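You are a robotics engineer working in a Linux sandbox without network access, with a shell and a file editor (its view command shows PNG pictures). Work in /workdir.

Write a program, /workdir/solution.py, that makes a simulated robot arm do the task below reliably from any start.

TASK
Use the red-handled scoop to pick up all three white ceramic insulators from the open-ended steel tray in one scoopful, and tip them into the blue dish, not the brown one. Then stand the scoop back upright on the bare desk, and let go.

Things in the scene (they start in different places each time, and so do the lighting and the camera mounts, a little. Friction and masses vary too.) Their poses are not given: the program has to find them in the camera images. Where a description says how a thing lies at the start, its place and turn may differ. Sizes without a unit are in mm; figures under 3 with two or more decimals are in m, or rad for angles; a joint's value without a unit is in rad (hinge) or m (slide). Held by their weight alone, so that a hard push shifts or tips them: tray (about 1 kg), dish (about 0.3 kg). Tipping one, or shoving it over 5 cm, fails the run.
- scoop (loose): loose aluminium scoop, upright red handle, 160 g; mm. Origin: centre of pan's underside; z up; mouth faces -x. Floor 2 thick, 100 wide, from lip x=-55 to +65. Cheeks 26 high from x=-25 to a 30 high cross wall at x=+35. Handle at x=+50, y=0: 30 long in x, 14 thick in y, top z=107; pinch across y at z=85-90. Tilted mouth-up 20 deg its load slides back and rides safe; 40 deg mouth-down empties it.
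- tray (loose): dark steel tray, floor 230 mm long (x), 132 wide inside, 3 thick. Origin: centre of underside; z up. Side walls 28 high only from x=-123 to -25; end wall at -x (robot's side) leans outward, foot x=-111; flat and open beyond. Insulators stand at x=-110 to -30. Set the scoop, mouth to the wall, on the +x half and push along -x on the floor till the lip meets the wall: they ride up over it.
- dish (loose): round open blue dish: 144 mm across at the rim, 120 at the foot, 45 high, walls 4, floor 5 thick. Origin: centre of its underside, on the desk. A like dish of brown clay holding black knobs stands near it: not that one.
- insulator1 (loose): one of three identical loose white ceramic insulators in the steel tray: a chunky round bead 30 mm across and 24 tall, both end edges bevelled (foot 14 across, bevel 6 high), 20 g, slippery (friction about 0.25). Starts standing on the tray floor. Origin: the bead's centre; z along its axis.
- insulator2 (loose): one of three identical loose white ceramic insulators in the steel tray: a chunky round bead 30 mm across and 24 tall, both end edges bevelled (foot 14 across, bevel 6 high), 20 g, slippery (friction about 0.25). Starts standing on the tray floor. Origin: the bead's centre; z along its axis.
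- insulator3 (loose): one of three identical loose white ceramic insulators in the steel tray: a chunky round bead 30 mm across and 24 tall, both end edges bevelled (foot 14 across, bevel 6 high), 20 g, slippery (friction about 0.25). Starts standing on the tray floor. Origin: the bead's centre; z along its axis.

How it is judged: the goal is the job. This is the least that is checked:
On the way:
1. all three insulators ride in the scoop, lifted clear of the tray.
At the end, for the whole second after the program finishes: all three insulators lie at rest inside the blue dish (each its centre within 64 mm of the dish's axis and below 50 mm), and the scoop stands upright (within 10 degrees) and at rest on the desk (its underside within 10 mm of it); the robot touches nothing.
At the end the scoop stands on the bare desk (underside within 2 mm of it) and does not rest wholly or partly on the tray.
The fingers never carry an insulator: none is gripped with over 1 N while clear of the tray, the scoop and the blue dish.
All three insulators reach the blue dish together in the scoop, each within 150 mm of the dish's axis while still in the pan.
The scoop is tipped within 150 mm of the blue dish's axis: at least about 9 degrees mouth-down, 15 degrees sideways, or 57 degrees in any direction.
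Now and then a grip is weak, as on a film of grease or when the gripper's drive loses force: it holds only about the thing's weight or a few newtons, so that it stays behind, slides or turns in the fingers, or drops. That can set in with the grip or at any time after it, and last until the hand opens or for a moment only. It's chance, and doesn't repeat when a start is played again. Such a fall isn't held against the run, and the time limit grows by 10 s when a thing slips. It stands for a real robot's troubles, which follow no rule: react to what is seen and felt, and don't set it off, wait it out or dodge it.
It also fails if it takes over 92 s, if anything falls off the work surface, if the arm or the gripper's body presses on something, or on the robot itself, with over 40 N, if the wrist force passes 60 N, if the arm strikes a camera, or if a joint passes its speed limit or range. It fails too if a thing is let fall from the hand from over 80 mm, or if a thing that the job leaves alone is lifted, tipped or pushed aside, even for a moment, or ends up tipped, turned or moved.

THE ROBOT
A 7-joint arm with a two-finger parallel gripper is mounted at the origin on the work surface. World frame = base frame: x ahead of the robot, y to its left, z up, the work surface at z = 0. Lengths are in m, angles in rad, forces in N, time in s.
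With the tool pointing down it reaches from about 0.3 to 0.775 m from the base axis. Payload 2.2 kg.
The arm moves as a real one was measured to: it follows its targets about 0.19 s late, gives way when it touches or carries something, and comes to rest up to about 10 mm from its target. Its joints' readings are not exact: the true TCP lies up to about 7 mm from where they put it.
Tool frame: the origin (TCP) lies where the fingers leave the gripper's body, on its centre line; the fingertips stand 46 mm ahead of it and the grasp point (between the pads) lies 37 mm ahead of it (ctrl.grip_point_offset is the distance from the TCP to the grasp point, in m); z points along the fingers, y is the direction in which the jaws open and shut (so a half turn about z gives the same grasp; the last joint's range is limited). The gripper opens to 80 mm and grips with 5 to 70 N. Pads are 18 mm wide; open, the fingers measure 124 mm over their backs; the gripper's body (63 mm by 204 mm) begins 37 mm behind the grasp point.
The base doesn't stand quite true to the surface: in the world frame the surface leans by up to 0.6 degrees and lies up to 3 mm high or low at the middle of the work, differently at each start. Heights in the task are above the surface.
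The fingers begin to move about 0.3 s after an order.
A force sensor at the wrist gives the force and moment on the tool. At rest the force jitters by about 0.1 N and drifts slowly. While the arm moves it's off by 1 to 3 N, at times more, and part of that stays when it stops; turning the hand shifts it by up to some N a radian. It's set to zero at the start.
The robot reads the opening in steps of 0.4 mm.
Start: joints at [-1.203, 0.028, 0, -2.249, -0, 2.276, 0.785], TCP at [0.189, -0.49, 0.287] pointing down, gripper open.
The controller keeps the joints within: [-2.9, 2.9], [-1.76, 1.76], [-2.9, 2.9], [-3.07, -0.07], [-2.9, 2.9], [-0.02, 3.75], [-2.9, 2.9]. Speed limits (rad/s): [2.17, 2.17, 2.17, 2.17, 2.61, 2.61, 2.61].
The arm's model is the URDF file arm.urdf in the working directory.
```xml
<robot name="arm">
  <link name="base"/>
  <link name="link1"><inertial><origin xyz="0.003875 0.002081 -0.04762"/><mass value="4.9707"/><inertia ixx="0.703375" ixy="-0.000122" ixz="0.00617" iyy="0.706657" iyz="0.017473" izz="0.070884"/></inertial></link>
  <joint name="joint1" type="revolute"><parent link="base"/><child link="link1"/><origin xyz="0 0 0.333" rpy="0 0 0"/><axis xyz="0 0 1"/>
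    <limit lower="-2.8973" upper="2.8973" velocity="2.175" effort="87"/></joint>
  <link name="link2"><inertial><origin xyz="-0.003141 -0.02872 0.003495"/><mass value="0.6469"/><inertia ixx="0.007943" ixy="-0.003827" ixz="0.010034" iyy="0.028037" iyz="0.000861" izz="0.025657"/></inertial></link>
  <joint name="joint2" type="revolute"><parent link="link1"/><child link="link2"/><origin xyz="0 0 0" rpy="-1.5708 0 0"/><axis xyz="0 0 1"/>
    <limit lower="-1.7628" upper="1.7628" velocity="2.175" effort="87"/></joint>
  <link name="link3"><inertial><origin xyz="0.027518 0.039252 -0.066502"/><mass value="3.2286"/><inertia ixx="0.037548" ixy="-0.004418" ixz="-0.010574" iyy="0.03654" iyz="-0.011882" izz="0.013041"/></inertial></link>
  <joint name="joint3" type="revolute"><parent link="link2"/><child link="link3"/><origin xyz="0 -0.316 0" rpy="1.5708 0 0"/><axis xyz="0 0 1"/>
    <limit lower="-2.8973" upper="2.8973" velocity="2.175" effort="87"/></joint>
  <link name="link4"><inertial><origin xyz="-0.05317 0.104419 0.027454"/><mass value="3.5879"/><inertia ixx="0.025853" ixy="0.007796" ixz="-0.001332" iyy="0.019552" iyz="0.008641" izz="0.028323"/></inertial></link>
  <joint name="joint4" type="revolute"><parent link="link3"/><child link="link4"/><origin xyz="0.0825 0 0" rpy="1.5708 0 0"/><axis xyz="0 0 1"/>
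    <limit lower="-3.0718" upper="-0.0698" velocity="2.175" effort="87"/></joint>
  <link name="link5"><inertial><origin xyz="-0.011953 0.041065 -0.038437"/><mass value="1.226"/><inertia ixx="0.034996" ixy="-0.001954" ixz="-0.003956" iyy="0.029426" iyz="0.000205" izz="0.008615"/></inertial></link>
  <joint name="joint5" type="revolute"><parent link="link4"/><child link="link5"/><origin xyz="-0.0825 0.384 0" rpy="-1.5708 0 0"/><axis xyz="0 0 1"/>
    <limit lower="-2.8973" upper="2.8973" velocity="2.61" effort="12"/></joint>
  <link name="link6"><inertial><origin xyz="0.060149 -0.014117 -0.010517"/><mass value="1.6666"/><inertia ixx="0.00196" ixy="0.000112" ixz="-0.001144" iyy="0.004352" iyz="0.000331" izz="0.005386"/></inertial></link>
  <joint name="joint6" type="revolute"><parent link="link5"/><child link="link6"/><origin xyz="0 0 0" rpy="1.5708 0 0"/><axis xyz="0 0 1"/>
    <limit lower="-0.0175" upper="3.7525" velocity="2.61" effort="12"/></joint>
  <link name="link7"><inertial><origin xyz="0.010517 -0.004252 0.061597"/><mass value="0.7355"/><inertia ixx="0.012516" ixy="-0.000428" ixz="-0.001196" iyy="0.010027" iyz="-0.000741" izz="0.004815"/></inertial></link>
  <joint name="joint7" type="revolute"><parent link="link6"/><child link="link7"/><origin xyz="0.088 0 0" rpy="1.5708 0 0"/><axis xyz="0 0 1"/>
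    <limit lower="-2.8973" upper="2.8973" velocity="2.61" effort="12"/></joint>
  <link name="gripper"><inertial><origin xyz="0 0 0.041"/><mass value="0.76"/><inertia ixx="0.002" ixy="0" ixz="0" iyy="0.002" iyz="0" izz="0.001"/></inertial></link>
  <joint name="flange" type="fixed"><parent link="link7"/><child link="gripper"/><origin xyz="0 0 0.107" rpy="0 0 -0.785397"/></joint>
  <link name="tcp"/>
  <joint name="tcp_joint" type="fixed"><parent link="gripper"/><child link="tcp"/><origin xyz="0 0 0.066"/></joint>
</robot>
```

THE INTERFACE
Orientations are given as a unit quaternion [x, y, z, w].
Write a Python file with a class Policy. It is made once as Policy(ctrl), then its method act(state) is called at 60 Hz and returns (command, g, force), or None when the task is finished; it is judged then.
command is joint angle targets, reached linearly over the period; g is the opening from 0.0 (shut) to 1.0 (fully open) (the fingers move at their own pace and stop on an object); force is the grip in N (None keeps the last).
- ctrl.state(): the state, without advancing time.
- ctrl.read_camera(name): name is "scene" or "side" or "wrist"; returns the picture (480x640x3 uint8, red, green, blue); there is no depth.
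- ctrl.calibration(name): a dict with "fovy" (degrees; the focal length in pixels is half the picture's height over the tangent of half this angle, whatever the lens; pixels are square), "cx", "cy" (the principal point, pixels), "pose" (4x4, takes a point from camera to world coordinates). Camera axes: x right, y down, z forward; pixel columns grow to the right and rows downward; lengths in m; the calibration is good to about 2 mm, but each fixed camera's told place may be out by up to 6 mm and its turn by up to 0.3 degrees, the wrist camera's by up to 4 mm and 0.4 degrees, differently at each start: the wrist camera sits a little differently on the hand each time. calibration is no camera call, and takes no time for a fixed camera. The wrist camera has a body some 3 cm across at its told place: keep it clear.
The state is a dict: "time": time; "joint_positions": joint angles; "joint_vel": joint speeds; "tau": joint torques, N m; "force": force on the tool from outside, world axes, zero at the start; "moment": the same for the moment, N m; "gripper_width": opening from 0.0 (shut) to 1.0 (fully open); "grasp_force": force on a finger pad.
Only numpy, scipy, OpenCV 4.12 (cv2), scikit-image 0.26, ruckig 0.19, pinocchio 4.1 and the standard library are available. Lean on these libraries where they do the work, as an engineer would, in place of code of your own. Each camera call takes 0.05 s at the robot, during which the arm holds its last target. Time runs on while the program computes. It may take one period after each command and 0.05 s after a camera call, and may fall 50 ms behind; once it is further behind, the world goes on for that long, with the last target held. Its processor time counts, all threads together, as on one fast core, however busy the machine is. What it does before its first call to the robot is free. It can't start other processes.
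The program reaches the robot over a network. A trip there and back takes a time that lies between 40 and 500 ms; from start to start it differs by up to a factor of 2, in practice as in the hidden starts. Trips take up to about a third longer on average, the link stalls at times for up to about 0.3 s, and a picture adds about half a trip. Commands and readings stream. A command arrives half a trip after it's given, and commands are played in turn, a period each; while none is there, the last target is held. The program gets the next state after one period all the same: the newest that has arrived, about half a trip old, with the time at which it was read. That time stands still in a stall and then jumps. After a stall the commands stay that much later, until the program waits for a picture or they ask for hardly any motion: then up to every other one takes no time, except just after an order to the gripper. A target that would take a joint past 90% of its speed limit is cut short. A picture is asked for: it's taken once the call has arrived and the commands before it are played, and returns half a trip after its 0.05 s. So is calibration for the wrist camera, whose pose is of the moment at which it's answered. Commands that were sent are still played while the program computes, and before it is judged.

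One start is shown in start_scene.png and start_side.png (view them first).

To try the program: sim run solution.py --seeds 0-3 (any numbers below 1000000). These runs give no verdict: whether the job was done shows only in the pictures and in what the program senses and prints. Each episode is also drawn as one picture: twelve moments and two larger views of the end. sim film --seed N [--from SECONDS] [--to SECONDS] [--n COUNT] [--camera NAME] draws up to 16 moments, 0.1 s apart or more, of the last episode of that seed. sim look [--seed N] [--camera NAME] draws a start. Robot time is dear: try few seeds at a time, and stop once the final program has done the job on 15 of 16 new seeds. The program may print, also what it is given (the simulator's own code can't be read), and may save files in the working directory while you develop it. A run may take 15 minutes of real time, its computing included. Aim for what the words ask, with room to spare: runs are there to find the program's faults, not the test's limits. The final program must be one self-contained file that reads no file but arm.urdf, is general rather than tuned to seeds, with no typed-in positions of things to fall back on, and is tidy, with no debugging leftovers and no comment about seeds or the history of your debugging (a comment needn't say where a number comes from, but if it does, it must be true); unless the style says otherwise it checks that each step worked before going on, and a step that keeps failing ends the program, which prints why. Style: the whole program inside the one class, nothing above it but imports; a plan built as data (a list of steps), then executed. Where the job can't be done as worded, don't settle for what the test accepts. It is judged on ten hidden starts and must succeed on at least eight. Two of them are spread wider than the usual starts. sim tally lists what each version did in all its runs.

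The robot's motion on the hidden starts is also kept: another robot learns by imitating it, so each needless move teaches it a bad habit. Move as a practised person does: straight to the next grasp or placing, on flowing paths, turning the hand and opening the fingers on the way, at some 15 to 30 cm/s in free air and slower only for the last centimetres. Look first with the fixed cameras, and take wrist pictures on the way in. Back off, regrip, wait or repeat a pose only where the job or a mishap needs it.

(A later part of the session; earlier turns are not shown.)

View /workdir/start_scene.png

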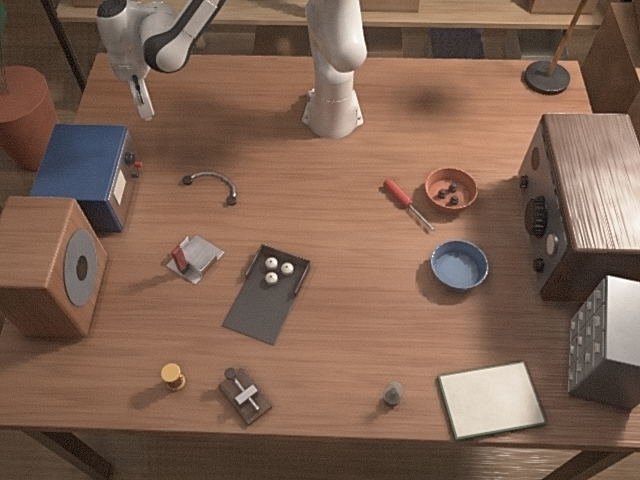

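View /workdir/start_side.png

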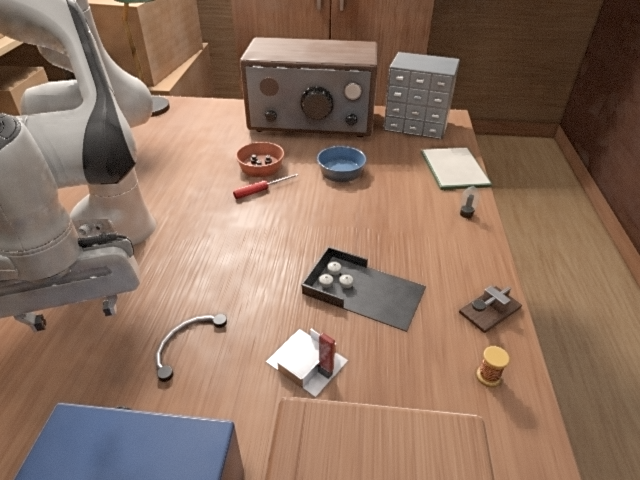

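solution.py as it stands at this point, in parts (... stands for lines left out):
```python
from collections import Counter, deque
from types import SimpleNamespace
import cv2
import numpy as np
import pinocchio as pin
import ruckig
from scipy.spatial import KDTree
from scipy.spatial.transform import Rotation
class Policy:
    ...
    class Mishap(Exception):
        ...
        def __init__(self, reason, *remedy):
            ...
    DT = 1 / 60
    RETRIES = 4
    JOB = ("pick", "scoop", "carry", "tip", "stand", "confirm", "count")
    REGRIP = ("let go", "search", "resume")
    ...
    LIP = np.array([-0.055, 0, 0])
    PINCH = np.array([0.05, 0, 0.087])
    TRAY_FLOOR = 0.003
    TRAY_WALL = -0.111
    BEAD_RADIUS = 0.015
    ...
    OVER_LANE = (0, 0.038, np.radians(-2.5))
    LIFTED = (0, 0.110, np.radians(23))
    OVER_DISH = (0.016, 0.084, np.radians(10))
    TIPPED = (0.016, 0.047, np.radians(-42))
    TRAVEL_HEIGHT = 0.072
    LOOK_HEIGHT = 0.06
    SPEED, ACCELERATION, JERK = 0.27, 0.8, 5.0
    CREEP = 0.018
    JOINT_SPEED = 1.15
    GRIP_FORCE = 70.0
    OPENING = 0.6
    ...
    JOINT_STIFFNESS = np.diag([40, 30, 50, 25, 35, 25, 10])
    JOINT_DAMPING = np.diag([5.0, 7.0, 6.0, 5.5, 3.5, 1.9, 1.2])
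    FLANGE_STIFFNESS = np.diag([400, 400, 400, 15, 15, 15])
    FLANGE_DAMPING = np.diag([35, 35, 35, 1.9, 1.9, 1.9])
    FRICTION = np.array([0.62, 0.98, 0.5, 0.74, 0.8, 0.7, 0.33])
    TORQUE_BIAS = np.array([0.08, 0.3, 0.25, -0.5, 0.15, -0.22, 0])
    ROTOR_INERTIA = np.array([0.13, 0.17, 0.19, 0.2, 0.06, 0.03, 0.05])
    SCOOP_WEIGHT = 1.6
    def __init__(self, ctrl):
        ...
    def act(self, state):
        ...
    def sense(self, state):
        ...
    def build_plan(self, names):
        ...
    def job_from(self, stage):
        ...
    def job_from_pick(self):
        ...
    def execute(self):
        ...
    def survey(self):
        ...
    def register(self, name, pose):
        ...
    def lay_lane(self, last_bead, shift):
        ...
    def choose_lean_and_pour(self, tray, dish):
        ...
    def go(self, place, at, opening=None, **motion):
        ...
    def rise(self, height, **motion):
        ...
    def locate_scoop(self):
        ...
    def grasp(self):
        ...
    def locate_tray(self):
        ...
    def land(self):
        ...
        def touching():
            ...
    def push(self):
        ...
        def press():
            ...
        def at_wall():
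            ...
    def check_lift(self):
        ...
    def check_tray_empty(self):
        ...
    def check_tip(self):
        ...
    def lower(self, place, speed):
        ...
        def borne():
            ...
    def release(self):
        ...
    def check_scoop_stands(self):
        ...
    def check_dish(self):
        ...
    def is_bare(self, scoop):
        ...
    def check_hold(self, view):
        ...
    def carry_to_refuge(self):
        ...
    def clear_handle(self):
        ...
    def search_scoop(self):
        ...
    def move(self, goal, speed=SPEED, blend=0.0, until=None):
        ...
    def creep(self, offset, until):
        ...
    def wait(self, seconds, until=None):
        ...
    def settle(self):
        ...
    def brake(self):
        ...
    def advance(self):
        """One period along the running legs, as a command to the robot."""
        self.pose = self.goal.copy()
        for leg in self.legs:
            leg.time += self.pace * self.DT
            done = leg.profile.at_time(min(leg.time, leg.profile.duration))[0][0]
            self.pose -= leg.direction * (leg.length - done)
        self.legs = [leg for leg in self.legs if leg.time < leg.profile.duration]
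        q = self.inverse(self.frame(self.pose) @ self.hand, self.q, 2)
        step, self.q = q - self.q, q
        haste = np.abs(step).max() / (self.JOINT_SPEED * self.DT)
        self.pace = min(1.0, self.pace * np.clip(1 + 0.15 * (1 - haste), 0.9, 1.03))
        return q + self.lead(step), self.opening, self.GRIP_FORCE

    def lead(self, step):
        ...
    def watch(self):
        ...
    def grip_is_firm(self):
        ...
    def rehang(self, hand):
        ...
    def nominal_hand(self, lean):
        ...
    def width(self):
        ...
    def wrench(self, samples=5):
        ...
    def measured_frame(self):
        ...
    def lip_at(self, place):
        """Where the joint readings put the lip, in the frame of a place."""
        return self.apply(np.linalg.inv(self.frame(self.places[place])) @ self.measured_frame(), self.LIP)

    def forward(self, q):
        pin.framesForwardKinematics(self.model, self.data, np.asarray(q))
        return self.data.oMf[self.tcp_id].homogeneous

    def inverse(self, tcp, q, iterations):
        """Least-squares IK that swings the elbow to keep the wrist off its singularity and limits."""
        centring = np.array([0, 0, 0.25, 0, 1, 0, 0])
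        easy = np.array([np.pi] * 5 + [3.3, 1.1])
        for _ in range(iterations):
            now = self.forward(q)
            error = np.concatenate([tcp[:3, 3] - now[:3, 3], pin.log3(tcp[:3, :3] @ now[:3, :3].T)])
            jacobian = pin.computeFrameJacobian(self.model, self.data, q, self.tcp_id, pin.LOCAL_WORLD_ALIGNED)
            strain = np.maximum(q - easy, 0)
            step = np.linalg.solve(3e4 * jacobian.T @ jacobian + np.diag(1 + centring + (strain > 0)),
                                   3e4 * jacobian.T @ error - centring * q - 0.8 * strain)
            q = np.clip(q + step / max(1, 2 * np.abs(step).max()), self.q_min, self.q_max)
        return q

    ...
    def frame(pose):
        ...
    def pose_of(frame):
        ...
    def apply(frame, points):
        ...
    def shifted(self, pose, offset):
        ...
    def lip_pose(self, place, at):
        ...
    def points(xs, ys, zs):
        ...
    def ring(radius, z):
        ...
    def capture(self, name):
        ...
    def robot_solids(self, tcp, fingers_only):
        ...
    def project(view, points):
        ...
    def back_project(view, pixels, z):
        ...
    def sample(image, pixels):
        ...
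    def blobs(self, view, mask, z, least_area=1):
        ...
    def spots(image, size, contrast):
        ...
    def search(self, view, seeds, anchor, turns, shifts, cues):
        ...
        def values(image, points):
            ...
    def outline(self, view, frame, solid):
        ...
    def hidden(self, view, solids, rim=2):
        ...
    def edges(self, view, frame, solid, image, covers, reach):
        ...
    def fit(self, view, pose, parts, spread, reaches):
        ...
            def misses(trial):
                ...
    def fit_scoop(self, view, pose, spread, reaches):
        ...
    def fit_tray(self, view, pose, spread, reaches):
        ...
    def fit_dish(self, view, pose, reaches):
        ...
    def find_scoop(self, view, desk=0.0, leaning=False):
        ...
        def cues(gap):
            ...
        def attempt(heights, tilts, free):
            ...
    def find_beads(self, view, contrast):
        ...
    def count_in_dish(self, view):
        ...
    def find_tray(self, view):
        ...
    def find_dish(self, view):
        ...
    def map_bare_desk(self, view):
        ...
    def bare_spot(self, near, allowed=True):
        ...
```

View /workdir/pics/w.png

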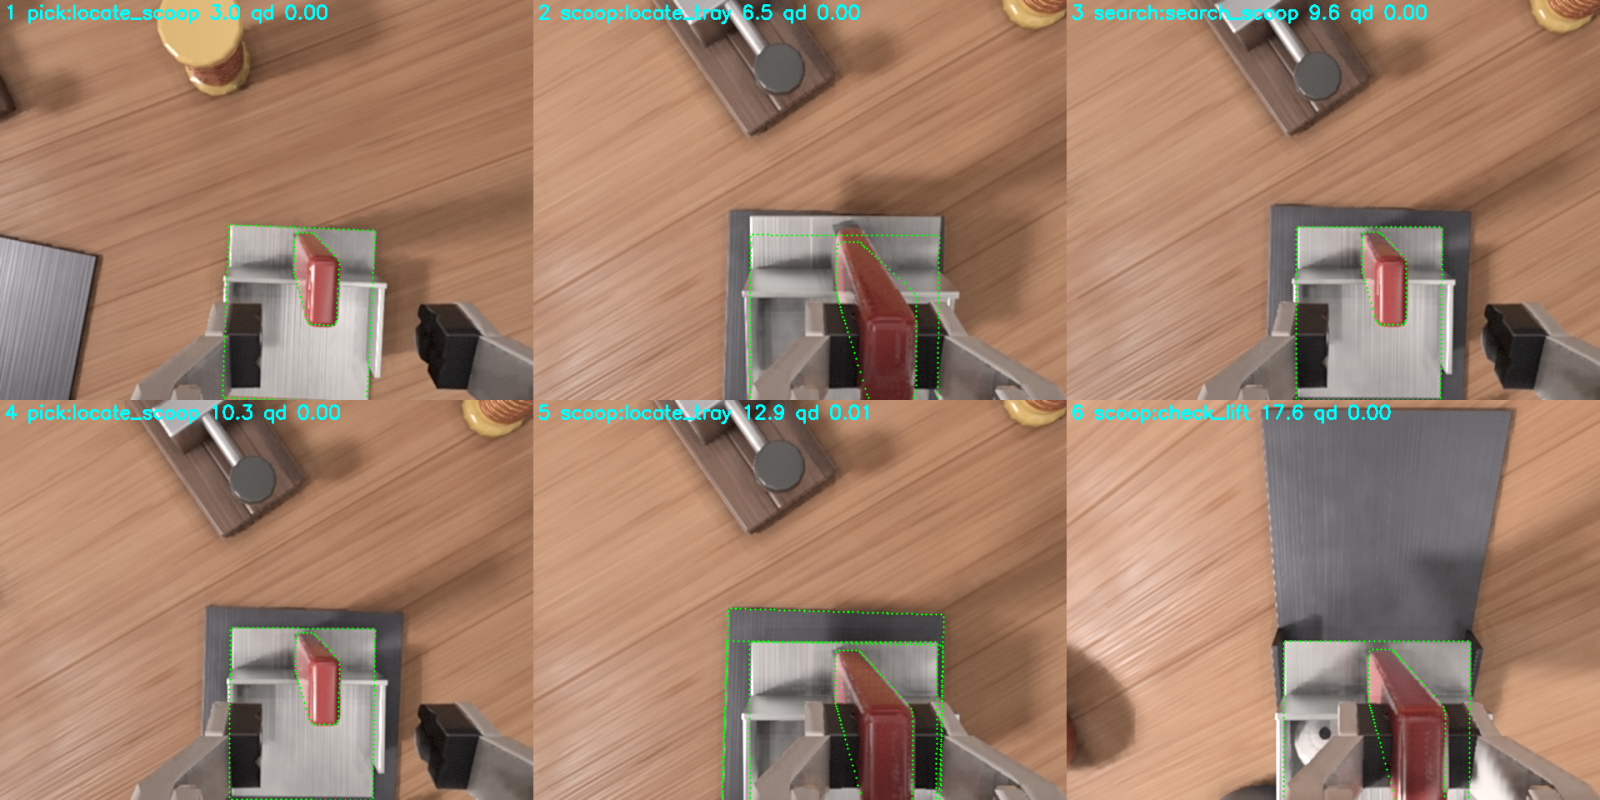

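```bash
cd /workdir; python - <<'E'
import pickle,numpy as np,glob,os
np.set_printoptions(precision=2,suppress=True,linewidth=200)
log,pics,m=pickle.load(open('logs/r_36af.pkl','rb'))
for i in range(1015,1100,3):
    l=log[i];print(i,round(l['time'],2),l['tag'],'ref',(l['q']-log[i-1]['q'])[:5]*60,'cmd',(l['cmd']-log[i-1]['cmd'])[:5]*60,'v',np.array(l['joint_vel'])[:5])
for f in sorted(glob.glob('logs/r_*.pkl'),key=os.path.getmtime)[-20:]:
    log,pics,m=pickle.load(open(f,'rb'))
    g=np.array([l['grasp_force'] for l in log if l['tag'].split(':')[0] in('scoop','carry','tip')])
    v=np.array([np.abs(l['joint_vel'])/np.array([2.17]*4+[2.61]*3) for l in log]);i=np.unravel_index(v.argmax(),v.shape)
    print(f,np.percentile(g,[0,1,5,20,50,100]),round(v.max(),2),i[1],log[i[0]]['tag'])
E
```

```text
1015 19.14 tip:go dish ref [ 0.39 -0.07 -0.34 -0.15 -0.19] cmd [ 1.45 -0.42 -1.26 -0.66 -0.83] v [-0.   -0.   -0.01  0.    0.  ]
1018 19.18 tip:go dish ref [ 0.85 -0.13 -0.76 -0.3  -0.35] cmd [ 1.58 -0.36 -1.5  -0.82 -0.75] v [ 0. -0. -0.  0.  0.]
1021 19.24 tip:go dish ref [ 1.48 -0.15 -1.35 -0.42 -0.47] cmd [ 2.2   0.27 -2.09 -0.32 -0.51] v [-0.  0. -0.  0.  0.]
1024 19.27 tip:go dish ref [ 1.93 -0.06 -1.8  -0.41 -0.31] cmd [ 2.65  0.86 -2.55  0.42  0.51] v [ 0.01 -0.   -0.01 -0.    0.  ]
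1027 19.33 tip:go dish ref [ 2.05  0.07 -1.92 -0.32  0.04] cmd [ 2.85  0.77 -2.66  0.17  1.07] v [ 0.17 -0.03 -0.16 -0.08 -0.01]
1030 19.38 tip:go dish ref [ 1.95  0.18 -1.81 -0.24  0.36] cmd [ 3.08  0.95 -1.87  0.17  1.52] v [ 0.48 -0.08 -0.46 -0.19 -0.25]
1033 19.43 tip:go dish ref [ 1.66  0.24 -1.52 -0.18  0.53] cmd [ 0.22  0.05 -0.48 -0.27  0.81] v [ 0.83 -0.14 -0.81 -0.36 -0.44]
1036 19.48 tip:go dish ref [ 1.33  0.24 -1.21 -0.15  0.52] cmd [ 0.6   0.08 -0.47 -0.23  0.33] v [ 1.2  -0.15 -1.17 -0.47 -0.49]
1039 19.54 tip:go dish ref [ 1.1   0.23 -0.98 -0.14  0.45] cmd [ 0.87  0.22 -0.66 -0.18  0.3 ] v [ 1.54 -0.05 -1.48 -0.41 -0.22]
1042 19.57 tip:go dish ref [ 0.98  0.22 -0.86 -0.14  0.39] cmd [ 0.93  0.34 -0.73 -0.16  0.35] v [ 1.67  0.02 -1.59 -0.34 -0.02]
1045 19.63 tip:go dish ref [ 0.92  0.23 -0.79 -0.15  0.37] cmd [ 0.92  0.38 -0.73 -0.18  0.38] v [ 1.79  0.09 -1.67 -0.22  0.07]
1048 19.68 tip:go dish ref [ 0.89  0.24 -0.76 -0.16  0.37] cmd [ 0.87  0.37 -0.68 -0.19  0.39] v [ 1.85  0.18 -1.69 -0.17  0.5 ]
1051 19.73 tip:go dish ref [ 0.87  0.26 -0.72 -0.18  0.37] cmd [ 0.82  0.37 -0.63 -0.22  0.38] v [ 1.74  0.26 -1.55 -0.14  0.72]
1054 19.78 tip:go dish ref [ 0.85  0.28 -0.68 -0.19  0.37] cmd [ 0.8   0.39 -0.59 -0.23  0.37] v [ 1.4   0.28 -1.2  -0.13  0.58]
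1057 19.83 tip:go dish ref [ 0.82  0.3  -0.64 -0.2   0.36] cmd [ 0.78  0.42 -0.55 -0.25  0.36] v [ 1.2   0.29 -1.   -0.13  0.48]
1060 19.88 tip:go dish ref [ 0.8   0.32 -0.6  -0.22  0.35] cmd [ 0.77  0.45 -0.51 -0.27  0.35] v [ 1.07  0.29 -0.88 -0.14  0.43]
1063 19.93 tip:go dish ref [ 0.78  0.34 -0.56 -0.24  0.35] cmd [ 0.75  0.49 -0.46 -0.29  0.35] v [ 0.98  0.31 -0.8  -0.16  0.4 ]
1066 19.98 tip:go dish ref [ 0.76  0.37 -0.52 -0.25  0.34] cmd [ 0.74  0.54 -0.42 -0.31  0.35] v [ 0.92  0.31 -0.74 -0.17  0.39]
1069 20.04 tip:go dish ref [ 0.75  0.4  -0.48 -0.27  0.34] cmd [ 0.73  0.62 -0.36 -0.33  0.28] v [ 0.85  0.32 -0.67 -0.19  0.37]
1072 20.08 tip:go dish ref [ 0.73  0.44 -0.43 -0.29  0.34] cmd [ 0.72  0.68 -0.3  -0.35  0.28] v [ 0.82  0.33 -0.64 -0.21  0.36]
1075 20.14 tip:go dish ref [ 0.71  0.48 -0.38 -0.31  0.34] cmd [ 0.69  0.73 -0.24 -0.37  0.36] v [ 0.78  0.34 -0.58 -0.23  0.35]
1078 20.18 tip:go dish ref [ 0.7   0.53 -0.33 -0.33  0.34] cmd [ 0.68  0.81 -0.17 -0.39  0.37] v [ 0.74  0.35 -0.53 -0.23  0.33]
1081 20.23 tip:go dish ref [ 0.68  0.59 -0.26 -0.34  0.35] cmd [ 0.67  0.91 -0.09 -0.4   0.39] v [ 0.72  0.37 -0.49 -0.25  0.33]
1084 20.28 tip:go dish ref [ 0.67  0.65 -0.2  -0.36  0.37] cmd [ 0.66  1.03  0.   -0.42  0.41] v [ 0.71  0.4  -0.45 -0.27  0.34]
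1087 20.34 tip:go dish ref [ 0.64  0.72 -0.12 -0.37  0.38] cmd [ 0.26  0.42  0.09 -0.25  0.29] v [ 0.7   0.44 -0.4  -0.29  0.34]
1090 20.34 tip:go dish ref [ 0.58  0.74 -0.04 -0.35  0.38] cmd [ 0.43  0.77  0.14 -0.29  0.34] v [ 0.7   0.44 -0.4  -0.29  0.34]
1093 20.43 tip:go dish ref [ 0.54  0.76  0.03 -0.33  0.37] cmd [ 0.4   0.89  0.29 -0.27  0.39] v [ 0.68  0.52 -0.3  -0.33  0.34]
1096 20.48 tip:go dish ref [ 0.5   0.78  0.09 -0.31  0.37] cmd [ 0.39  0.92  0.33 -0.25  0.4 ] v [ 0.67  0.59 -0.24 -0.35  0.35]
1099 20.52 tip:go dish ref [ 0.47  0.81  0.14 -0.28  0.38] cmd [ 0.44  0.94  0.28 -0.24  0.38] v [ 0.64  0.63 -0.18 -0.35  0.33]
logs/r_e73c.pkl [52.62 67.49 67.49 67.5  69.96 70.06] 0.78 0 stand:go rest
logs/r_7b36.pkl [ 4.92  6.29 68.66 69.66 69.87 70.06] 0.51 3 scoop:go lane
logs/r_526c.pkl [40.4  69.44 69.46 69.5  69.67 70.12] 0.88 0 stand:go rest
logs/r_e8b6.pkl [51.24 69.94 69.94 69.94 69.94 70.  ] 0.74 0 stand:go rest
logs/r_dbb9.pkl [69.85 69.85 69.85 69.85 69.85 70.02] 0.7 0 stand:go rest
logs/r_776c.pkl [69.6  69.6  69.6  69.6  69.6  70.02] 0.75 0 tip:tip
logs/r_2952.pkl [50.25 69.84 69.84 69.84 69.84 70.01] 0.82 0 stand:go rest
logs/r_fa16.pkl [ 0.    0.    4.12  5.   69.85 70.01] 0.73 0 stand:go rest
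logs/r_30f3.pkl [ 3.46  5.   69.97 69.99 69.99 70.02] 0.51 5 scoop:go wall
logs/r_d10d.pkl [52.39 69.92 69.92 69.92 69.92 70.01] 0.72 0 stand:go rest
logs/r_0c0b.pkl [ 4.68  5.    5.   69.13 69.14 69.29] 0.65 0 put down:carry_to_refuge
logs/r_bfbb.pkl [ 0.    0.    5.    5.   69.85 70.  ] 0.73 0 stand:go rest
logs/r_7f41.pkl [69.43 69.44 69.44 69.45 69.79 70.01] 0.66 0 stand:go rest
logs/r_747c.pkl [69.94 69.94 69.94 69.94 69.94 70.01] 0.75 0 stand:lower rest
logs/r_589d.pkl [51.25 69.94 69.94 69.94 69.94 70.  ] 0.75 0 stand:go rest
logs/r_af8b.pkl [69.72 69.72 69.72 69.72 69.72 70.01] 0.71 0 stand:go rest
logs/r_36af.pkl [51.46 51.46 51.46 69.99 69.99 70.02] 0.85 0 tip:go dish
logs/r_c335.pkl [54.2  69.52 69.52 69.53 69.53 70.02] 0.66 0 stand:go rest
logs/r_4d98.pkl [69.27 69.28 69.28 69.29 69.3  70.03] 0.79 0 stand:go rest
```

```bash
cd /workdir; ls -lt dev | head -30; cat dev/off.py; cat dev/ed.py; for f in dev/kin*.py dev/dry*.py; do [ -f $f ] && echo "## $f" && cat $f; done
```

```text
total 520
-rw-r--r-- 1 agent agent 48794 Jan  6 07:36 run.py
-rw-r--r-- 1 agent agent   873 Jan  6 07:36 hold.py
-rw-r--r-- 1 agent agent 48060 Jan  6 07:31 f6.py
-rw-r--r-- 1 agent agent 48062 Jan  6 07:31 f9.py
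-rw-r--r-- 1 agent agent 48057 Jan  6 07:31 f8.py
-rw-r--r-- 1 agent agent 48060 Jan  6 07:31 f10.py
-rw-r--r-- 1 agent agent   840 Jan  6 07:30 chk.py
-rw-r--r-- 1 agent agent  1698 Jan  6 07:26 bs.py
-rw-r--r-- 1 agent agent 47059 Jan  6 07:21 f7.py
-rw-r--r-- 1 agent agent 47060 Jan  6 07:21 f5.py
-rw-r--r-- 1 agent agent   820 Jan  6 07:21 st.py
-rw-r--r-- 1 agent agent  2157 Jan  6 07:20 plot.py
-rw-r--r-- 1 agent agent 46212 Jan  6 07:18 run_t.py
-rw-r--r-- 1 agent agent   788 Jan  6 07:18 dd.py
-rw-r--r-- 1 agent agent   245 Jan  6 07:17 ed.py
-rw-r--r-- 1 agent agent  2384 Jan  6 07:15 id4.py
-rw-r--r-- 1 agent agent  2999 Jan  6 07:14 id2.py
-rw-r--r-- 1 agent agent   637 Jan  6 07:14 id3.py
-rw-r--r-- 1 agent agent  1172 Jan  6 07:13 jp.py
-rw-r--r-- 1 agent agent   946 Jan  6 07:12 show.py
-rw-r--r-- 1 agent agent  1749 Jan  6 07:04 off.py
-rw-r--r-- 1 agent agent  2697 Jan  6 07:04 mk.py
-rw-r--r-- 1 agent agent  1485 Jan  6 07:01 wr.py
-rw-r--r-- 1 agent agent   586 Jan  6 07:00 prof.py
-rw-r--r-- 1 agent agent  2644 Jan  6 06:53 kin.py
-rw-r--r-- 1 agent agent  2414 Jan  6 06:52 kin3.py
-rw-r--r-- 1 agent agent  2160 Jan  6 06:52 kin2.py
-rw-r--r-- 1 agent agent  1525 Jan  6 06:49 ident.py
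-rw-r--r-- 1 agent agent   340 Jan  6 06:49 c.py
import sys,pickle,glob,time;sys.path.insert(0,'.');sys.path.insert(0,'dev')
import numpy as np,cv2,solution
np.set_printoptions(precision=3,suppress=True,linewidth=220)
class P(solution.Policy):
    def search(s,*a):
        r=super().search(*a);s.sc.append(round(float(r[1]),2));return r
    def fit(s,view,pose,parts,*a):
        r=super().fit(view,pose,parts,*a);s.sc.append('%.2f'%r[1])
        im=s.dbg
        for part in parts:
            pts,n,l,w=s.edges(view,s.frame(r[0]),*part,3)
            for p,k in zip(s.project(view,s.apply(s.frame(r[0]),pts)),w): cv2.circle(im,tuple(np.round(p).astype(int)),1 if view.name=='wrist' else 0,(0,255,0) if k>.3 else (0,0,255),-1)
        return r
class C:
    grip_point_offset=.0374
    def calibration(s,n): return s.cal[n]
    def read_camera(s,n): return s.im[n]
    def state(s): return s.st
if __name__=='__main__':
  ims=[]
  for f in sorted(glob.glob('data/g*.pkl')):
    d=pickle.load(open(f,'rb'));c=C();c.cal={n:d[n+'_cal'] for n in('scene','side','wrist')};c.im=d;c.st=d['st']
    p=P(c);p.sc=[];p.state=c.st;p.dbg=d['scene'].copy();t=time.process_time();p.survey();t=time.process_time()-t
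    v=p.capture('side');s2=p.find_scoop(v)
    print(f[-7:-4],'%.2f'%t,p.sc,'lean',p.lean,'dish',p.seen['dish'][[0,1,3]],'rest',p.seen['rest'][[0,1,3]],'%.3f'%p.lane[1],None if s2 is None else (s2-p.seen['scoop'])[[0,1,3]])
    v=p.capture('scene');im=d['scene'].copy()
    for pose in (p.seen['rest'],p.lip_pose(p.seen['dish'],p.OVER_DISH)): cv2.polylines(im,[np.round(p.project(v,p.apply(p.frame(pose),p.scoop_floor[[0,1,3,2]]))).astype(np.int32)],True,(0,255,0))
    ims.append(im[120:400,110:530])
  cv2.imwrite('pics/z.png',np.vstack([np.hstack(ims[i*4:i*4+4]) for i in range(6)])[...,::-1])
s=open('/workdir/solution.py').read()
def between(a,b,new):
    global s
    i=s.index(a);j=s.index(b,i);s=s[:i]+new+s[j:]
def rep(a,b):
    global s
    assert a in s,a
    s=s.replace(a,b)
def save(): open('/workdir/solution.py','w').write(s)
## dev/kin.py
import sys;sys.path.insert(0,'dev')
import numpy as np,exp1,pinocchio as pin,time
np.set_printoptions(precision=2,suppress=True,linewidth=200)
s=exp1.Policy(None)
lo=np.array([-2.8,-1.66,-2.8,-2.99,-2.8,.08,-2.8]);hi=np.array([2.8,1.66,2.8,-.55,2.8,3.67,2.8])
w3,w5,w7,k7=map(float,sys.argv[1:5])
W0=np.array([0,0,w3,0,w5,0,0]);soft=np.array([9,9,9,9,9,3.3,k7])
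def ik(T,q,n=3):
    for _ in range(n):
        C=s.fk(q); e=np.r_[T[:3,3]-C[:3,3],pin.log3(T[:3,:3]@C[:3,:3].T)]
        J=pin.computeFrameJacobian(s.m,s.d,q,s.fid,pin.LOCAL_WORLD_ALIGNED)
        over=np.maximum(q-soft,0)
        dq=np.linalg.solve(3e4*J.T@J+np.diag(W0+w7*(over>0)+1),3e4*J.T@e-W0*q-w7*over)
        q=np.clip(q+dq*min(1,.5/np.abs(dq).max()),lo,hi)
    return q
def hand(lean):
    H=np.eye(4);H[:3,:3]=pin.exp3(np.array([0,-lean,0.]))@np.diag([1.,-1,-1]);H[:3,3]=np.array([.105,0,.087])-0.0374*H[:3,2];return H
def at(b,x,z,p): return np.r_[b[0]+x*np.cos(b[2]),b[1]+x*np.sin(b[2]),z,b[2],np.radians(p)]
def sim(T,D,yaw,lean,n):
    H=hand(lean);Dd=(*D,yaw)
    Wp=[at(T,-.012,.035,-2),at(T,-.111,.1,20),at(Dd,.025,.08,8),at(Dd,.025,.045,-42)]
    q=ik(s.frame(Wp[0])@H,np.array([0,.7,0,-1.5,0,2.2,.785]),10);Q=[q];err=0;ext=0
    for a,b,k in zip(Wp,Wp[1:],(1,n,n)):
        for u in np.arange(1,k+1)/k:
            G=s.frame(a+(b-a)*u)@H;q=ik(G,q);Q.append(q)
            ext=max(ext,s.apply(G,s.box((-32,32),(-102,102),(0,-66)))[:,1].max()-D[1])
    return np.array(Q),ext
rng=np.random.default_rng(0);R=[]
for i in range(60):
    T=(rng.uniform(.48,.72),rng.uniform(-.15,.18),rng.uniform(-.6,.6));
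    while True:
        D=(rng.uniform(.3,.7),rng.uniform(.12,.42))
        if .4<np.hypot(*D)<.75 and D[1]>T[1]+.1:break
    best=[];t=time.process_time()
    for lean in (0,.15,.3):
        for rel in np.radians(np.arange(-100,1,10)):
            yaw=np.arctan2(D[1],D[0])+rel;Q,ext=sim(T,D,yaw,lean,5)
            tight=np.maximum(0.25-np.minimum(Q-lo,hi-Q).min(0),0).sum()
            c=np.linalg.norm(np.diff(Q[1:],axis=0),axis=1); best.append(((c**2).sum()+40*tight+12*lean+100*max(ext-.11,0),lean,yaw,rel,tight))
    t=time.process_time()-t
    c,lean,yaw,rel,tight=min(best);Q,ext=sim(T,D,yaw,lean,70);v=np.abs(np.diff(Q[1:],axis=0))*60
    R.append([*T,*D,c,lean,np.degrees(rel),np.minimum(Q-lo,hi-Q).min(),v[:70].max(),v[70:].max(),ext,*Q[-1]])
R=np.array(R);print(sys.argv[1:],'t %.2f'%t,'cost',np.percentile(R[:,5],[50,90,100]),'margin',np.percentile(R[:,8],[0,10,50]),'vtip',np.percentile(R[:,10],[50,90,100]),'vcarry',np.percentile(R[:,9],[50,90,100]))
if len(sys.argv)>5: print(R[np.argsort(-R[:,5])[[0,1,2,3,4,5,6,10,15,20,25,30,35,40,50,59]]])
## dev/kin2.py
import sys;sys.path.insert(0,'dev')
import numpy as np,exp1,pinocchio as pin,time
np.set_printoptions(precision=2,suppress=True,linewidth=200)
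s=exp1.Policy(None)
lo=np.array([-2.9,-1.76,-2.9,-3.07,-2.9,-.02,-2.9]);hi=np.array([2.9,1.76,2.9,-.47,2.9,3.75,2.9])
def ik(T,sw,q,n=2):
    for _ in range(n):
        C=s.fk(q); e=np.r_[T[:3,3]-C[:3,3],pin.log3(T[:3,:3]@C[:3,:3].T),-sw-np.sin(q[1])*np.sin(q[2])]
        J=np.r_[pin.computeFrameJacobian(s.m,s.d,q,s.fid,pin.LOCAL_WORLD_ALIGNED),[[0,np.cos(q[1])*np.sin(q[2]),np.sin(q[1])*np.cos(q[2]),0,0,0,0]]]
        q=np.clip(q+np.linalg.solve(J.T@J+1e-4*np.eye(7),J.T@e),lo-.5,hi+[.5,.5,.5,0,.5,.5,.5])
    return q
def hand(lean):
    H=np.eye(4);H[:3,:3]=pin.exp3(np.array([0,-lean,0.]))@np.diag([1.,-1,-1]);H[:3,3]=np.array([.105,0,.087])-0.0374*H[:3,2];return H
def at(b,x,z,p,sw): return np.r_[b[0]+x*np.cos(b[2]),b[1]+x*np.sin(b[2]),z,b[2],np.radians(p),sw]
def sim(T,D,yaw,lean,sw,n=40):
    H=hand(lean);Dd=(*D,yaw)
    Wp=[at(T,-.012,.035,-2,0),at(T,-.111,.1,20,0),at(Dd,.025,.08,8,sw*k),at(Dd,.025,.045,-42,sw)]
    q=ik(s.frame(Wp[0])@H,0,np.array([0,.7,0,-1.5,0,2.2,.785]),10);Q=[q]
    for a,b,m in zip(Wp,Wp[1:],(5,n,n)):
        for u in np.arange(1,m+1)/m:
            p=a+(b-a)*u;q=ik(s.frame(p)@H,p[5],q);Q.append(q)
    return np.array(Q)
rng=np.random.default_rng(0);S=[]
for i in range(50):
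    T=(rng.uniform(.48,.72),rng.uniform(-.15,.18),rng.uniform(-.6,.6))
    while True:
        D=(rng.uniform(.3,.7),rng.uniform(.12,.42))
        if .4<np.hypot(*D)<.75 and D[1]>T[1]+.1:break
    S.append((T,D))
k=float(sys.argv[1])
for rel in (-75,-90):
  for sw in (.2,.3,.4):
    R=[]
    for T,D in S:
        r=np.hypot(T[0]+.095*np.cos(T[2]),T[1]+.095*np.sin(T[2]));lean=np.clip((r-.75)/.21,0,.35)
        Q=sim(T,D,np.arctan2(D[1],D[0])+np.radians(rel),lean,sw);v=np.abs(np.diff(Q[5:],axis=0))*40
        R.append([Q[:,6].max(),Q[:,3].max(),Q[:,3].min(),Q[:,5].max(),Q[:,0].max(),v[:40].max(),v[40:].max(),np.median(v[40:].max(1))])
    R=np.array(R);print(k,rel,sw,'q7,q4max,q6,q1,vcarry,vtip max',R.max(0)[[0,1,3,4,5,6]],'med',np.median(R,0)[[0,1,3,4,5,6]],'q4min',R[:,2].min().round(2))
## dev/kin3.py
import sys;sys.path.insert(0,'dev')
import numpy as np,exp1,pinocchio as pin,time
np.set_printoptions(precision=2,suppress=True,linewidth=200)
s=exp1.Policy(None)
lo=np.array([-2.9,-1.76,-2.9,-3.07,-2.9,-.02,-2.9]);hi=np.array([2.9,1.76,2.9,-.47,2.9,3.75,2.9])
def ik(T,sw,q,n=2):
    for _ in range(n):
        C=s.fk(q); e=np.r_[T[:3,3]-C[:3,3],pin.log3(T[:3,:3]@C[:3,:3].T),-sw-np.sin(q[1])*np.sin(q[2])]
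        J=np.r_[pin.computeFrameJacobian(s.m,s.d,q,s.fid,pin.LOCAL_WORLD_ALIGNED),[[0,np.cos(q[1])*np.sin(q[2]),np.sin(q[1])*np.cos(q[2]),0,0,0,0]]]
        q=np.clip(q+np.linalg.solve(J.T@J+1e-4*np.eye(7),J.T@e),lo-.5,hi+[.5,.5,.5,0,.5,.5,.5])
    return q
def hand(lean):
    H=np.eye(4);H[:3,:3]=pin.exp3(np.array([0,-lean,0.]))@np.diag([1.,-1,-1]);H[:3,3]=np.array([.105,0,.087])-0.0374*H[:3,2];return H
def at(b,x,z,p,sw): return np.r_[b[0]+x*np.cos(b[2]),b[1]+x*np.sin(b[2]),z,b[2],np.radians(p),sw]
def sim(T,D,yaw,lean,sw,n=40):
    H=hand(lean);Dd=(*D,yaw)
    Wp=[at(T,-.012,.035,-2,0),at(T,-.111,.1,20,0),at(Dd,.025,.08,8,sw*k),at(Dd,.025,.045,-42,sw)]
    q=ik(s.frame(Wp[0])@H,0,np.array([0,.7,0,-1.5,0,2.2,.785]),10);Q=[q]
    for a,b,m in zip(Wp,Wp[1:],(5,n,n)):
        for u in np.arange(1,m+1)/m:
            p=a+(b-a)*u;q=ik(s.frame(p)@H,p[5],q);Q.append(q)
    return np.array(Q)
rng=np.random.default_rng(0);S=[]
for i in range(50):
    T=(rng.uniform(.48,.72),rng.uniform(-.15,.18),rng.uniform(-.6,.6))
    while True:
        D=(rng.uniform(.3,.7),rng.uniform(.12,.42))
        if .4<np.hypot(*D)<.75 and D[1]>T[1]+.1:break
    S.append((T,D))

k=float(sys.argv[1])
for near in (-30,-40):
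  for smax in (.45,.55):
    R=[]
    for T,D in S:
        r=np.hypot(T[0]+.095*np.cos(T[2]),T[1]+.095*np.sin(T[2]));lean=np.clip((r-.76)/.21,0,.3)
        az=np.arctan2(D[1],D[0]);rel=np.radians(np.interp(np.hypot(*D),(.5,.7),(near,-90)));rel=min(rel,.15-az)
        sw=min(smax,np.sin(np.arctan(np.tan(.73+lean)*np.sin(-rel))))*np.interp(np.hypot(*D),(.55,.7),(1,.6))
        Q=sim(T,D,az+rel,lean,sw);v=np.abs(np.diff(Q[5:],axis=0))*40
        R.append([Q[:,6].max(),Q[:,3].max(),Q[:,3].min(),Q[:,5].max(),Q[:,0].max(),v[:40].max(),v[40:].max(),lean,*D,rel,sw,*Q[-1]])
    R=np.array(R);print(k,near,smax,'q7,q4max,q6,q1,vcarry,vtip max',R.max(0)[[0,1,3,4,5,6]],'med',np.median(R,0)[[0,1,3,4,5,6]],'q4min',R[:,2].min().round(2))
if k==.6:print(R[np.argsort(-R[:,6])[[0,1,2,3,4,10,20,30]]])
```

```bash
cd /workdir; cat > dev/dry.py <<'E'
from off import *
import copy,importlib
class D(solution.Policy):
    def watch(s): pass
def starts():
    out=[]
    for f in sorted(glob.glob('data/g*.pkl')):
        d=pickle.load(open(f,'rb'));c=C();c.cal={n:d[n+'_cal'] for n in('scene','side','wrist')};c.im=d;c.st=d['st']
        out.append(c)
    return out
def dry(cls,c,rng=None):
    p=cls(c);p.state=c.st;p.survey()
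    if rng is not None:
        for k,(a,b) in dict(scoop=(.04,.3),tray=(.03,.2),dish=(.04,0)).items():
            p.seen[k][:2]+=rng.uniform(-a,a,2);p.seen[k][3]+=rng.uniform(-b,b)
        p.lay_lane(*p.lane);p.lean,p.seen['dish'][3]=p.choose_lean_and_pour(p.seen['tray'],p.seen['dish'])
        p.seen['rest']=p.bare_spot(p.seen['dish'],p.desk.unhiding);p.rehang(p.nominal_hand(p.lean))
    p.places.update(p.seen);Q=[];T=[];err=0
    for st,a,k in p.build_plan(p.JOB):
        n=a.__name__
        if n in('go','rise'): g=a(**k)
        elif n=='land': g=p.go('lane',(0,.003,-.04),speed=.1)
        elif n=='push': g=p.go('wall',(0,.003,-.04),speed=.07)
        elif n=='lower': g=p.go('rest',(p.LIP[0],0,0),speed=.15)
        else: g=p.wait(.3)
        for r in g:
            Q.append(p.q);T.append(st);err=max(err,np.linalg.norm((p.forward(p.q)-p.frame(p.pose)@p.hand)[:3,3]))
    Q=np.array(Q);T=np.array(T);v=np.diff(Q,axis=0)*60;a=np.diff(v,axis=0)*60
    return [np.abs(v[T[1:]==s]).max() for s in('pick','scoop','carry','tip','stand')]+[np.abs(a).max(),len(Q)/60,np.minimum(Q-p.q_min,p.q_max-Q).min(),1000*err,np.abs(v[:,0]).sum()/60]
def report(cls,name):
    S=starts();rng=np.random.default_rng(0)
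    R=np.array([dry(cls,c) for c in S]+[dry(cls,c,rng) for c in S])
    print(name,'\n med',np.median(R,0),'\n max',R.max(0),'\n min',R.min(0),flush=True)
if __name__=='__main__': report(D,'now')
E
cat > dev/dry2.py <<'E'
from dry import *
import pinocchio as pin
from multiprocessing import Pool
def mk(damp,gain,lo,js):
  class V(D):
    JOINT_SPEED=js
    def inverse(self,tcp,q,iterations):
        centring = np.array([0, 0, 0.25, 0, 1, 0, 0]);easy = np.array([np.pi] * 5 + [3.3, 1.1]);dm=damp if iterations==2 else 1
        for _ in range(iterations):
            now = self.forward(q)
            error = np.concatenate([tcp[:3, 3] - now[:3, 3], pin.log3(tcp[:3, :3] @ now[:3, :3].T)])
            jacobian = pin.computeFrameJacobian(self.model, self.data, q, self.tcp_id, pin.LOCAL_WORLD_ALIGNED)
            strain = np.maximum(q - easy, 0)
            step = np.linalg.solve(3e4 * jacobian.T @ jacobian + np.diag(dm + centring + (strain > 0)),3e4 * jacobian.T @ error - centring * q - 0.8 * strain)
            q = np.clip(q + step / max(1, 2 * np.abs(step).max()), self.q_min, self.q_max)
        return q
    def advance(self):
        pace,q0=self.pace,self.q;r=super().advance()
        haste=np.abs(self.q-q0).max()/(self.JOINT_SPEED*self.DT)
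        self.pace=min(1,pace*np.clip(1+gain*(1-haste),lo,1.03));return r
  return V
def f(a): report(mk(*a),a)
with Pool(6) as P_: P_.map(f,[(1,.15,.9,1.15),(1,.4,.75,1.15),(4,.15,.9,1.15),(8,.15,.9,1.15),(8,.3,.85,1.15),(16,.15,.9,1.15)])
E
OMP_NUM_THREADS=1 OPENBLAS_NUM_THREADS=1 python dev/dry2.py
```

```text
(4, 0.15, 0.9, 1.15) 
 med [ 0.587  1.205  0.752  1.332  1.523  7.527 18.158  0.41   0.042  4.855] 
 max [ 1.001  1.312  1.376  2.245  1.806 12.617 19.7    0.73   0.252  7.816] 
 min [ 0.473  1.034  0.456  0.925  1.325  6.635 16.933  0.203  0.034  3.615]
(1, 0.15, 0.9, 1.15) 
 med [ 0.605  1.205  0.76   1.283  1.559  8.824 18.158  0.41   0.042  5.012] 
 max [ 1.001  1.312  1.376  2.117  3.604 19.824 19.683  0.73   0.279  7.879] 
 min [ 0.488  1.033  0.47   0.922  1.335  7.052 16.967  0.203  0.034  3.615]
(8, 0.15, 0.9, 1.15) 
 med [ 0.58   1.204  0.73   1.358  1.482  7.618 18.15   0.409  0.046  4.75 ] 
 max [ 1.001  1.312  1.376  2.847  1.691 23.214 20.05   0.73   0.253  7.704] 
 min [ 0.461  1.037  0.429  0.917  1.294  6.639 16.9    0.203  0.035  3.615]
(16, 0.15, 0.9, 1.15) 
 med [ 0.576  1.204  0.726  1.363  1.439  7.656 18.167  0.409  0.058  4.695] 
 max [ 1.001  1.312  1.376  5.554  1.821 92.8   20.583  0.73   1.065  7.491] 
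 min [ 0.434  1.043  0.404  0.878  1.212  6.641 16.833  0.     0.04   3.609]
(1, 0.4, 0.75, 1.15) 
 med [ 0.605  1.191  0.76   1.222  1.35   8.788 18.183  0.41   0.042  5.017] 
 max [ 1.001  1.226  1.283  1.636  2.776 15.556 20.183  0.73   0.283  7.877] 
 min [ 0.488  1.033  0.47   0.922  1.262  7.052 17.     0.203  0.034  3.615]
(8, 0.3, 0.85, 1.15) 
 med [ 0.58   1.194  0.73   1.281  1.355  7.496 18.192  0.409  0.045  4.75 ] 
 max [ 1.001  1.246  1.307  1.85   1.46  10.066 20.083  0.73   0.227  7.704] 
 min [ 0.461  1.037  0.429  0.917  1.257  6.639 16.917  0.203  0.035  3.615]
```

```bash
cd /workdir; sed -i 's/^with Pool.*/with Pool(6) as P_: P_.map(f,[(4,.4,.75,1.15),(6,.4,.75,1.15),(8,.4,.75,1.15),(4,.6,.7,1.15),(6,.6,.7,1.15),(3,.5,.75,1.15)])/' dev/dry2.py; OMP_NUM_THREADS=1 OPENBLAS_NUM_THREADS=1 python dev/dry2.py
```

```text
(6, 0.4, 0.75, 1.15) 
 med [ 0.585  1.191  0.736  1.251  1.318  7.362 18.192  0.41   0.043  4.815] 
 max [ 1.001  1.226  1.283  1.544  1.405 10.191 19.85   0.73   0.238  7.767] 
 min [ 0.467  1.035  0.436  0.923  1.251  6.637 16.95   0.203  0.035  3.615]
(4, 0.6, 0.7, 1.15) 
 med [ 0.587  1.186  0.752  1.22   1.282  7.372 18.183  0.41   0.042  4.853] 
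 max [ 1.001  1.21   1.253  1.476  1.376 11.119 19.75   0.73   0.252  7.816] 
 min [ 0.473  1.034  0.456  0.925  1.239  6.635 17.     0.203  0.034  3.615]
(3, 0.5, 0.75, 1.15) 
 med [ 0.598  1.189  0.758  1.226  1.309  7.477 18.183  0.41   0.042  4.929] 
 max [ 1.001  1.214  1.266  1.546  1.507 10.978 19.75   0.73   0.261  7.848] 
 min [ 0.477  1.034  0.466  0.924  1.25   6.633 16.983  0.203  0.034  3.615]
(6, 0.6, 0.7, 1.15) 
 med [ 0.585  1.186  0.736  1.225  1.275  7.362 18.175  0.41   0.043  4.815] 
 max [ 1.001  1.21   1.253  1.43   1.335 10.455 19.817  0.73   0.238  7.767] 
 min [ 0.467  1.035  0.436  0.923  1.231  6.637 16.967  0.203  0.035  3.615]
(8, 0.4, 0.75, 1.15) 
 med [ 0.58   1.191  0.73   1.257  1.316  7.427 18.2    0.409  0.045  4.75 ] 
 max [ 1.001  1.226  1.283  1.651  1.397  9.131 20.083  0.73   0.227  7.704] 
 min [ 0.461  1.037  0.429  0.917  1.241  6.639 16.95   0.203  0.035  3.615]
(4, 0.4, 0.75, 1.15) 
 med [ 0.587  1.191  0.752  1.244  1.327  7.372 18.175  0.41   0.042  4.852] 
 max [ 1.001  1.226  1.283  1.595  1.478 10.61  19.75   0.73   0.252  7.815] 
 min [ 0.473  1.034  0.456  0.925  1.261  6.635 16.983  0.203  0.034  3.615]
```

```bash
cd /workdir; python - <<'E'
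import sys;sys.path.insert(0,'dev')
from ed import *
rep("q = self.inverse(self.frame(self.pose) @ self.hand, self.q, 2)","q = self.inverse(self.frame(self.pose) @ self.hand, self.q, 2, damping=5)")
rep("np.clip(1 + 0.15 * (1 - haste), 0.9, 1.03)","np.clip(1 + 0.6 * (1 - haste), 0.7, 1.03)")
rep("def inverse(self, tcp, q, iterations):","def inverse(self, tcp, q, iterations, damping=1):")
rep("np.diag(1 + centring + (strain > 0))","np.diag(damping + centring + (strain > 0))")
save()
E
OMP_NUM_THREADS=1 python dev/dry.py
python dev/mk.py dev/f10.py "('carry:go dish',0.0,'weak',30)"; python dev/mk.py dev/f11.py "('scoop:go wall',0.6,'weak',30)"
sim run dev/f10.py --seeds 10; sim run dev/f11.py --seeds 11
```

```text
now 
 med [ 0.584  1.186  0.746  1.223  1.279  7.362 18.183  0.41   0.042  4.833] 
 max [ 1.001  1.21   1.253  1.451  1.347 10.76  19.767  0.73   0.245  7.793] 
 min [ 0.47   1.035  0.445  0.924  1.234  6.636 16.983  0.203  0.035  3.615]
seed 10: ran (29.21 s, 0.11 s of it while the program computed)
  peaks (forces smoothed over 0.04 s; joint_speed as a share of its limit): {'wrist_N': 29.71, 'joint_speed': 0.63}
  printed:
    Stage 'carry': the grip has weakened; recovering.
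    Stopped in stage 'lift': the hand has run into something.
    logs/r_6739.pkl lean 0 FAULT ('carry:go dish', 0.0, 'weak', 30) | locate_sco2 [2 1 3 3] 1.00 | locate_tra2 [ 1  3  0 11] 0.89 | locate_tra1 [  3   1   0 -31] 1.00 | locate_tra1 [ 18   1   0 -32] 1.00 | locate_tra1 [-12   1   0 -31] 1.00 | check_lift2 [0 0 0 1] 0.83 | search_sco2 [ 2  1  8 26] 0.86 | locate_sco2 [ 0  0 -3 22] 0.87
seed 10 drawn, picture: /workdir/pics/film_45_10.png
1 run
seed 11: ran (34.23 s, 0.07 s of it while the program computed)
  peaks (forces smoothed over 0.04 s; joint_speed as a share of its limit): {'wrist_N': 3.65, 'joint_speed': 0.68}
  printed:
    Stage 'scoop': the grip has weakened; recovering.
    Done: three insulators are in the blue dish and the scoop stands on the desk.
    logs/r_33b8.pkl lean 0.3 FAULT ('scoop:go wall', 0.6, 'weak', 30) | locate_sco2 [ 1 -1  3 -2] 0.91 | locate_tra2 [ 1  0 -1  1] 0.96 | locate_tra1 [  5   2  -2 -27] 1.00 | locate_tra1 [  0   2  -1 -20] 0.90 | locate_tra1 [-10   2  -2 -27] 1.00 | search_sco2 [  3   2   5 -24] 0.92 | locate_sco2 [  1   2   2 -23] 0.90 | locate_tra2 [ 0  0 -3  0] 0.99 | locate_tra1 [ 0  1  0 -3] 1.00 | locate_tra1 [15  1  0 -3] 1.00 | locate_tra1 [-15   1   0  -3] 1.00 | check_lift2 [ 0  0 -1  0] 0.96 | check_tip2 [-1  0  0  3] 0.95 | check_scoo2 [1 2 1 2] 0.85
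seed 11 drawn, picture: /workdir/pics/film_46_11.png
1 run
```

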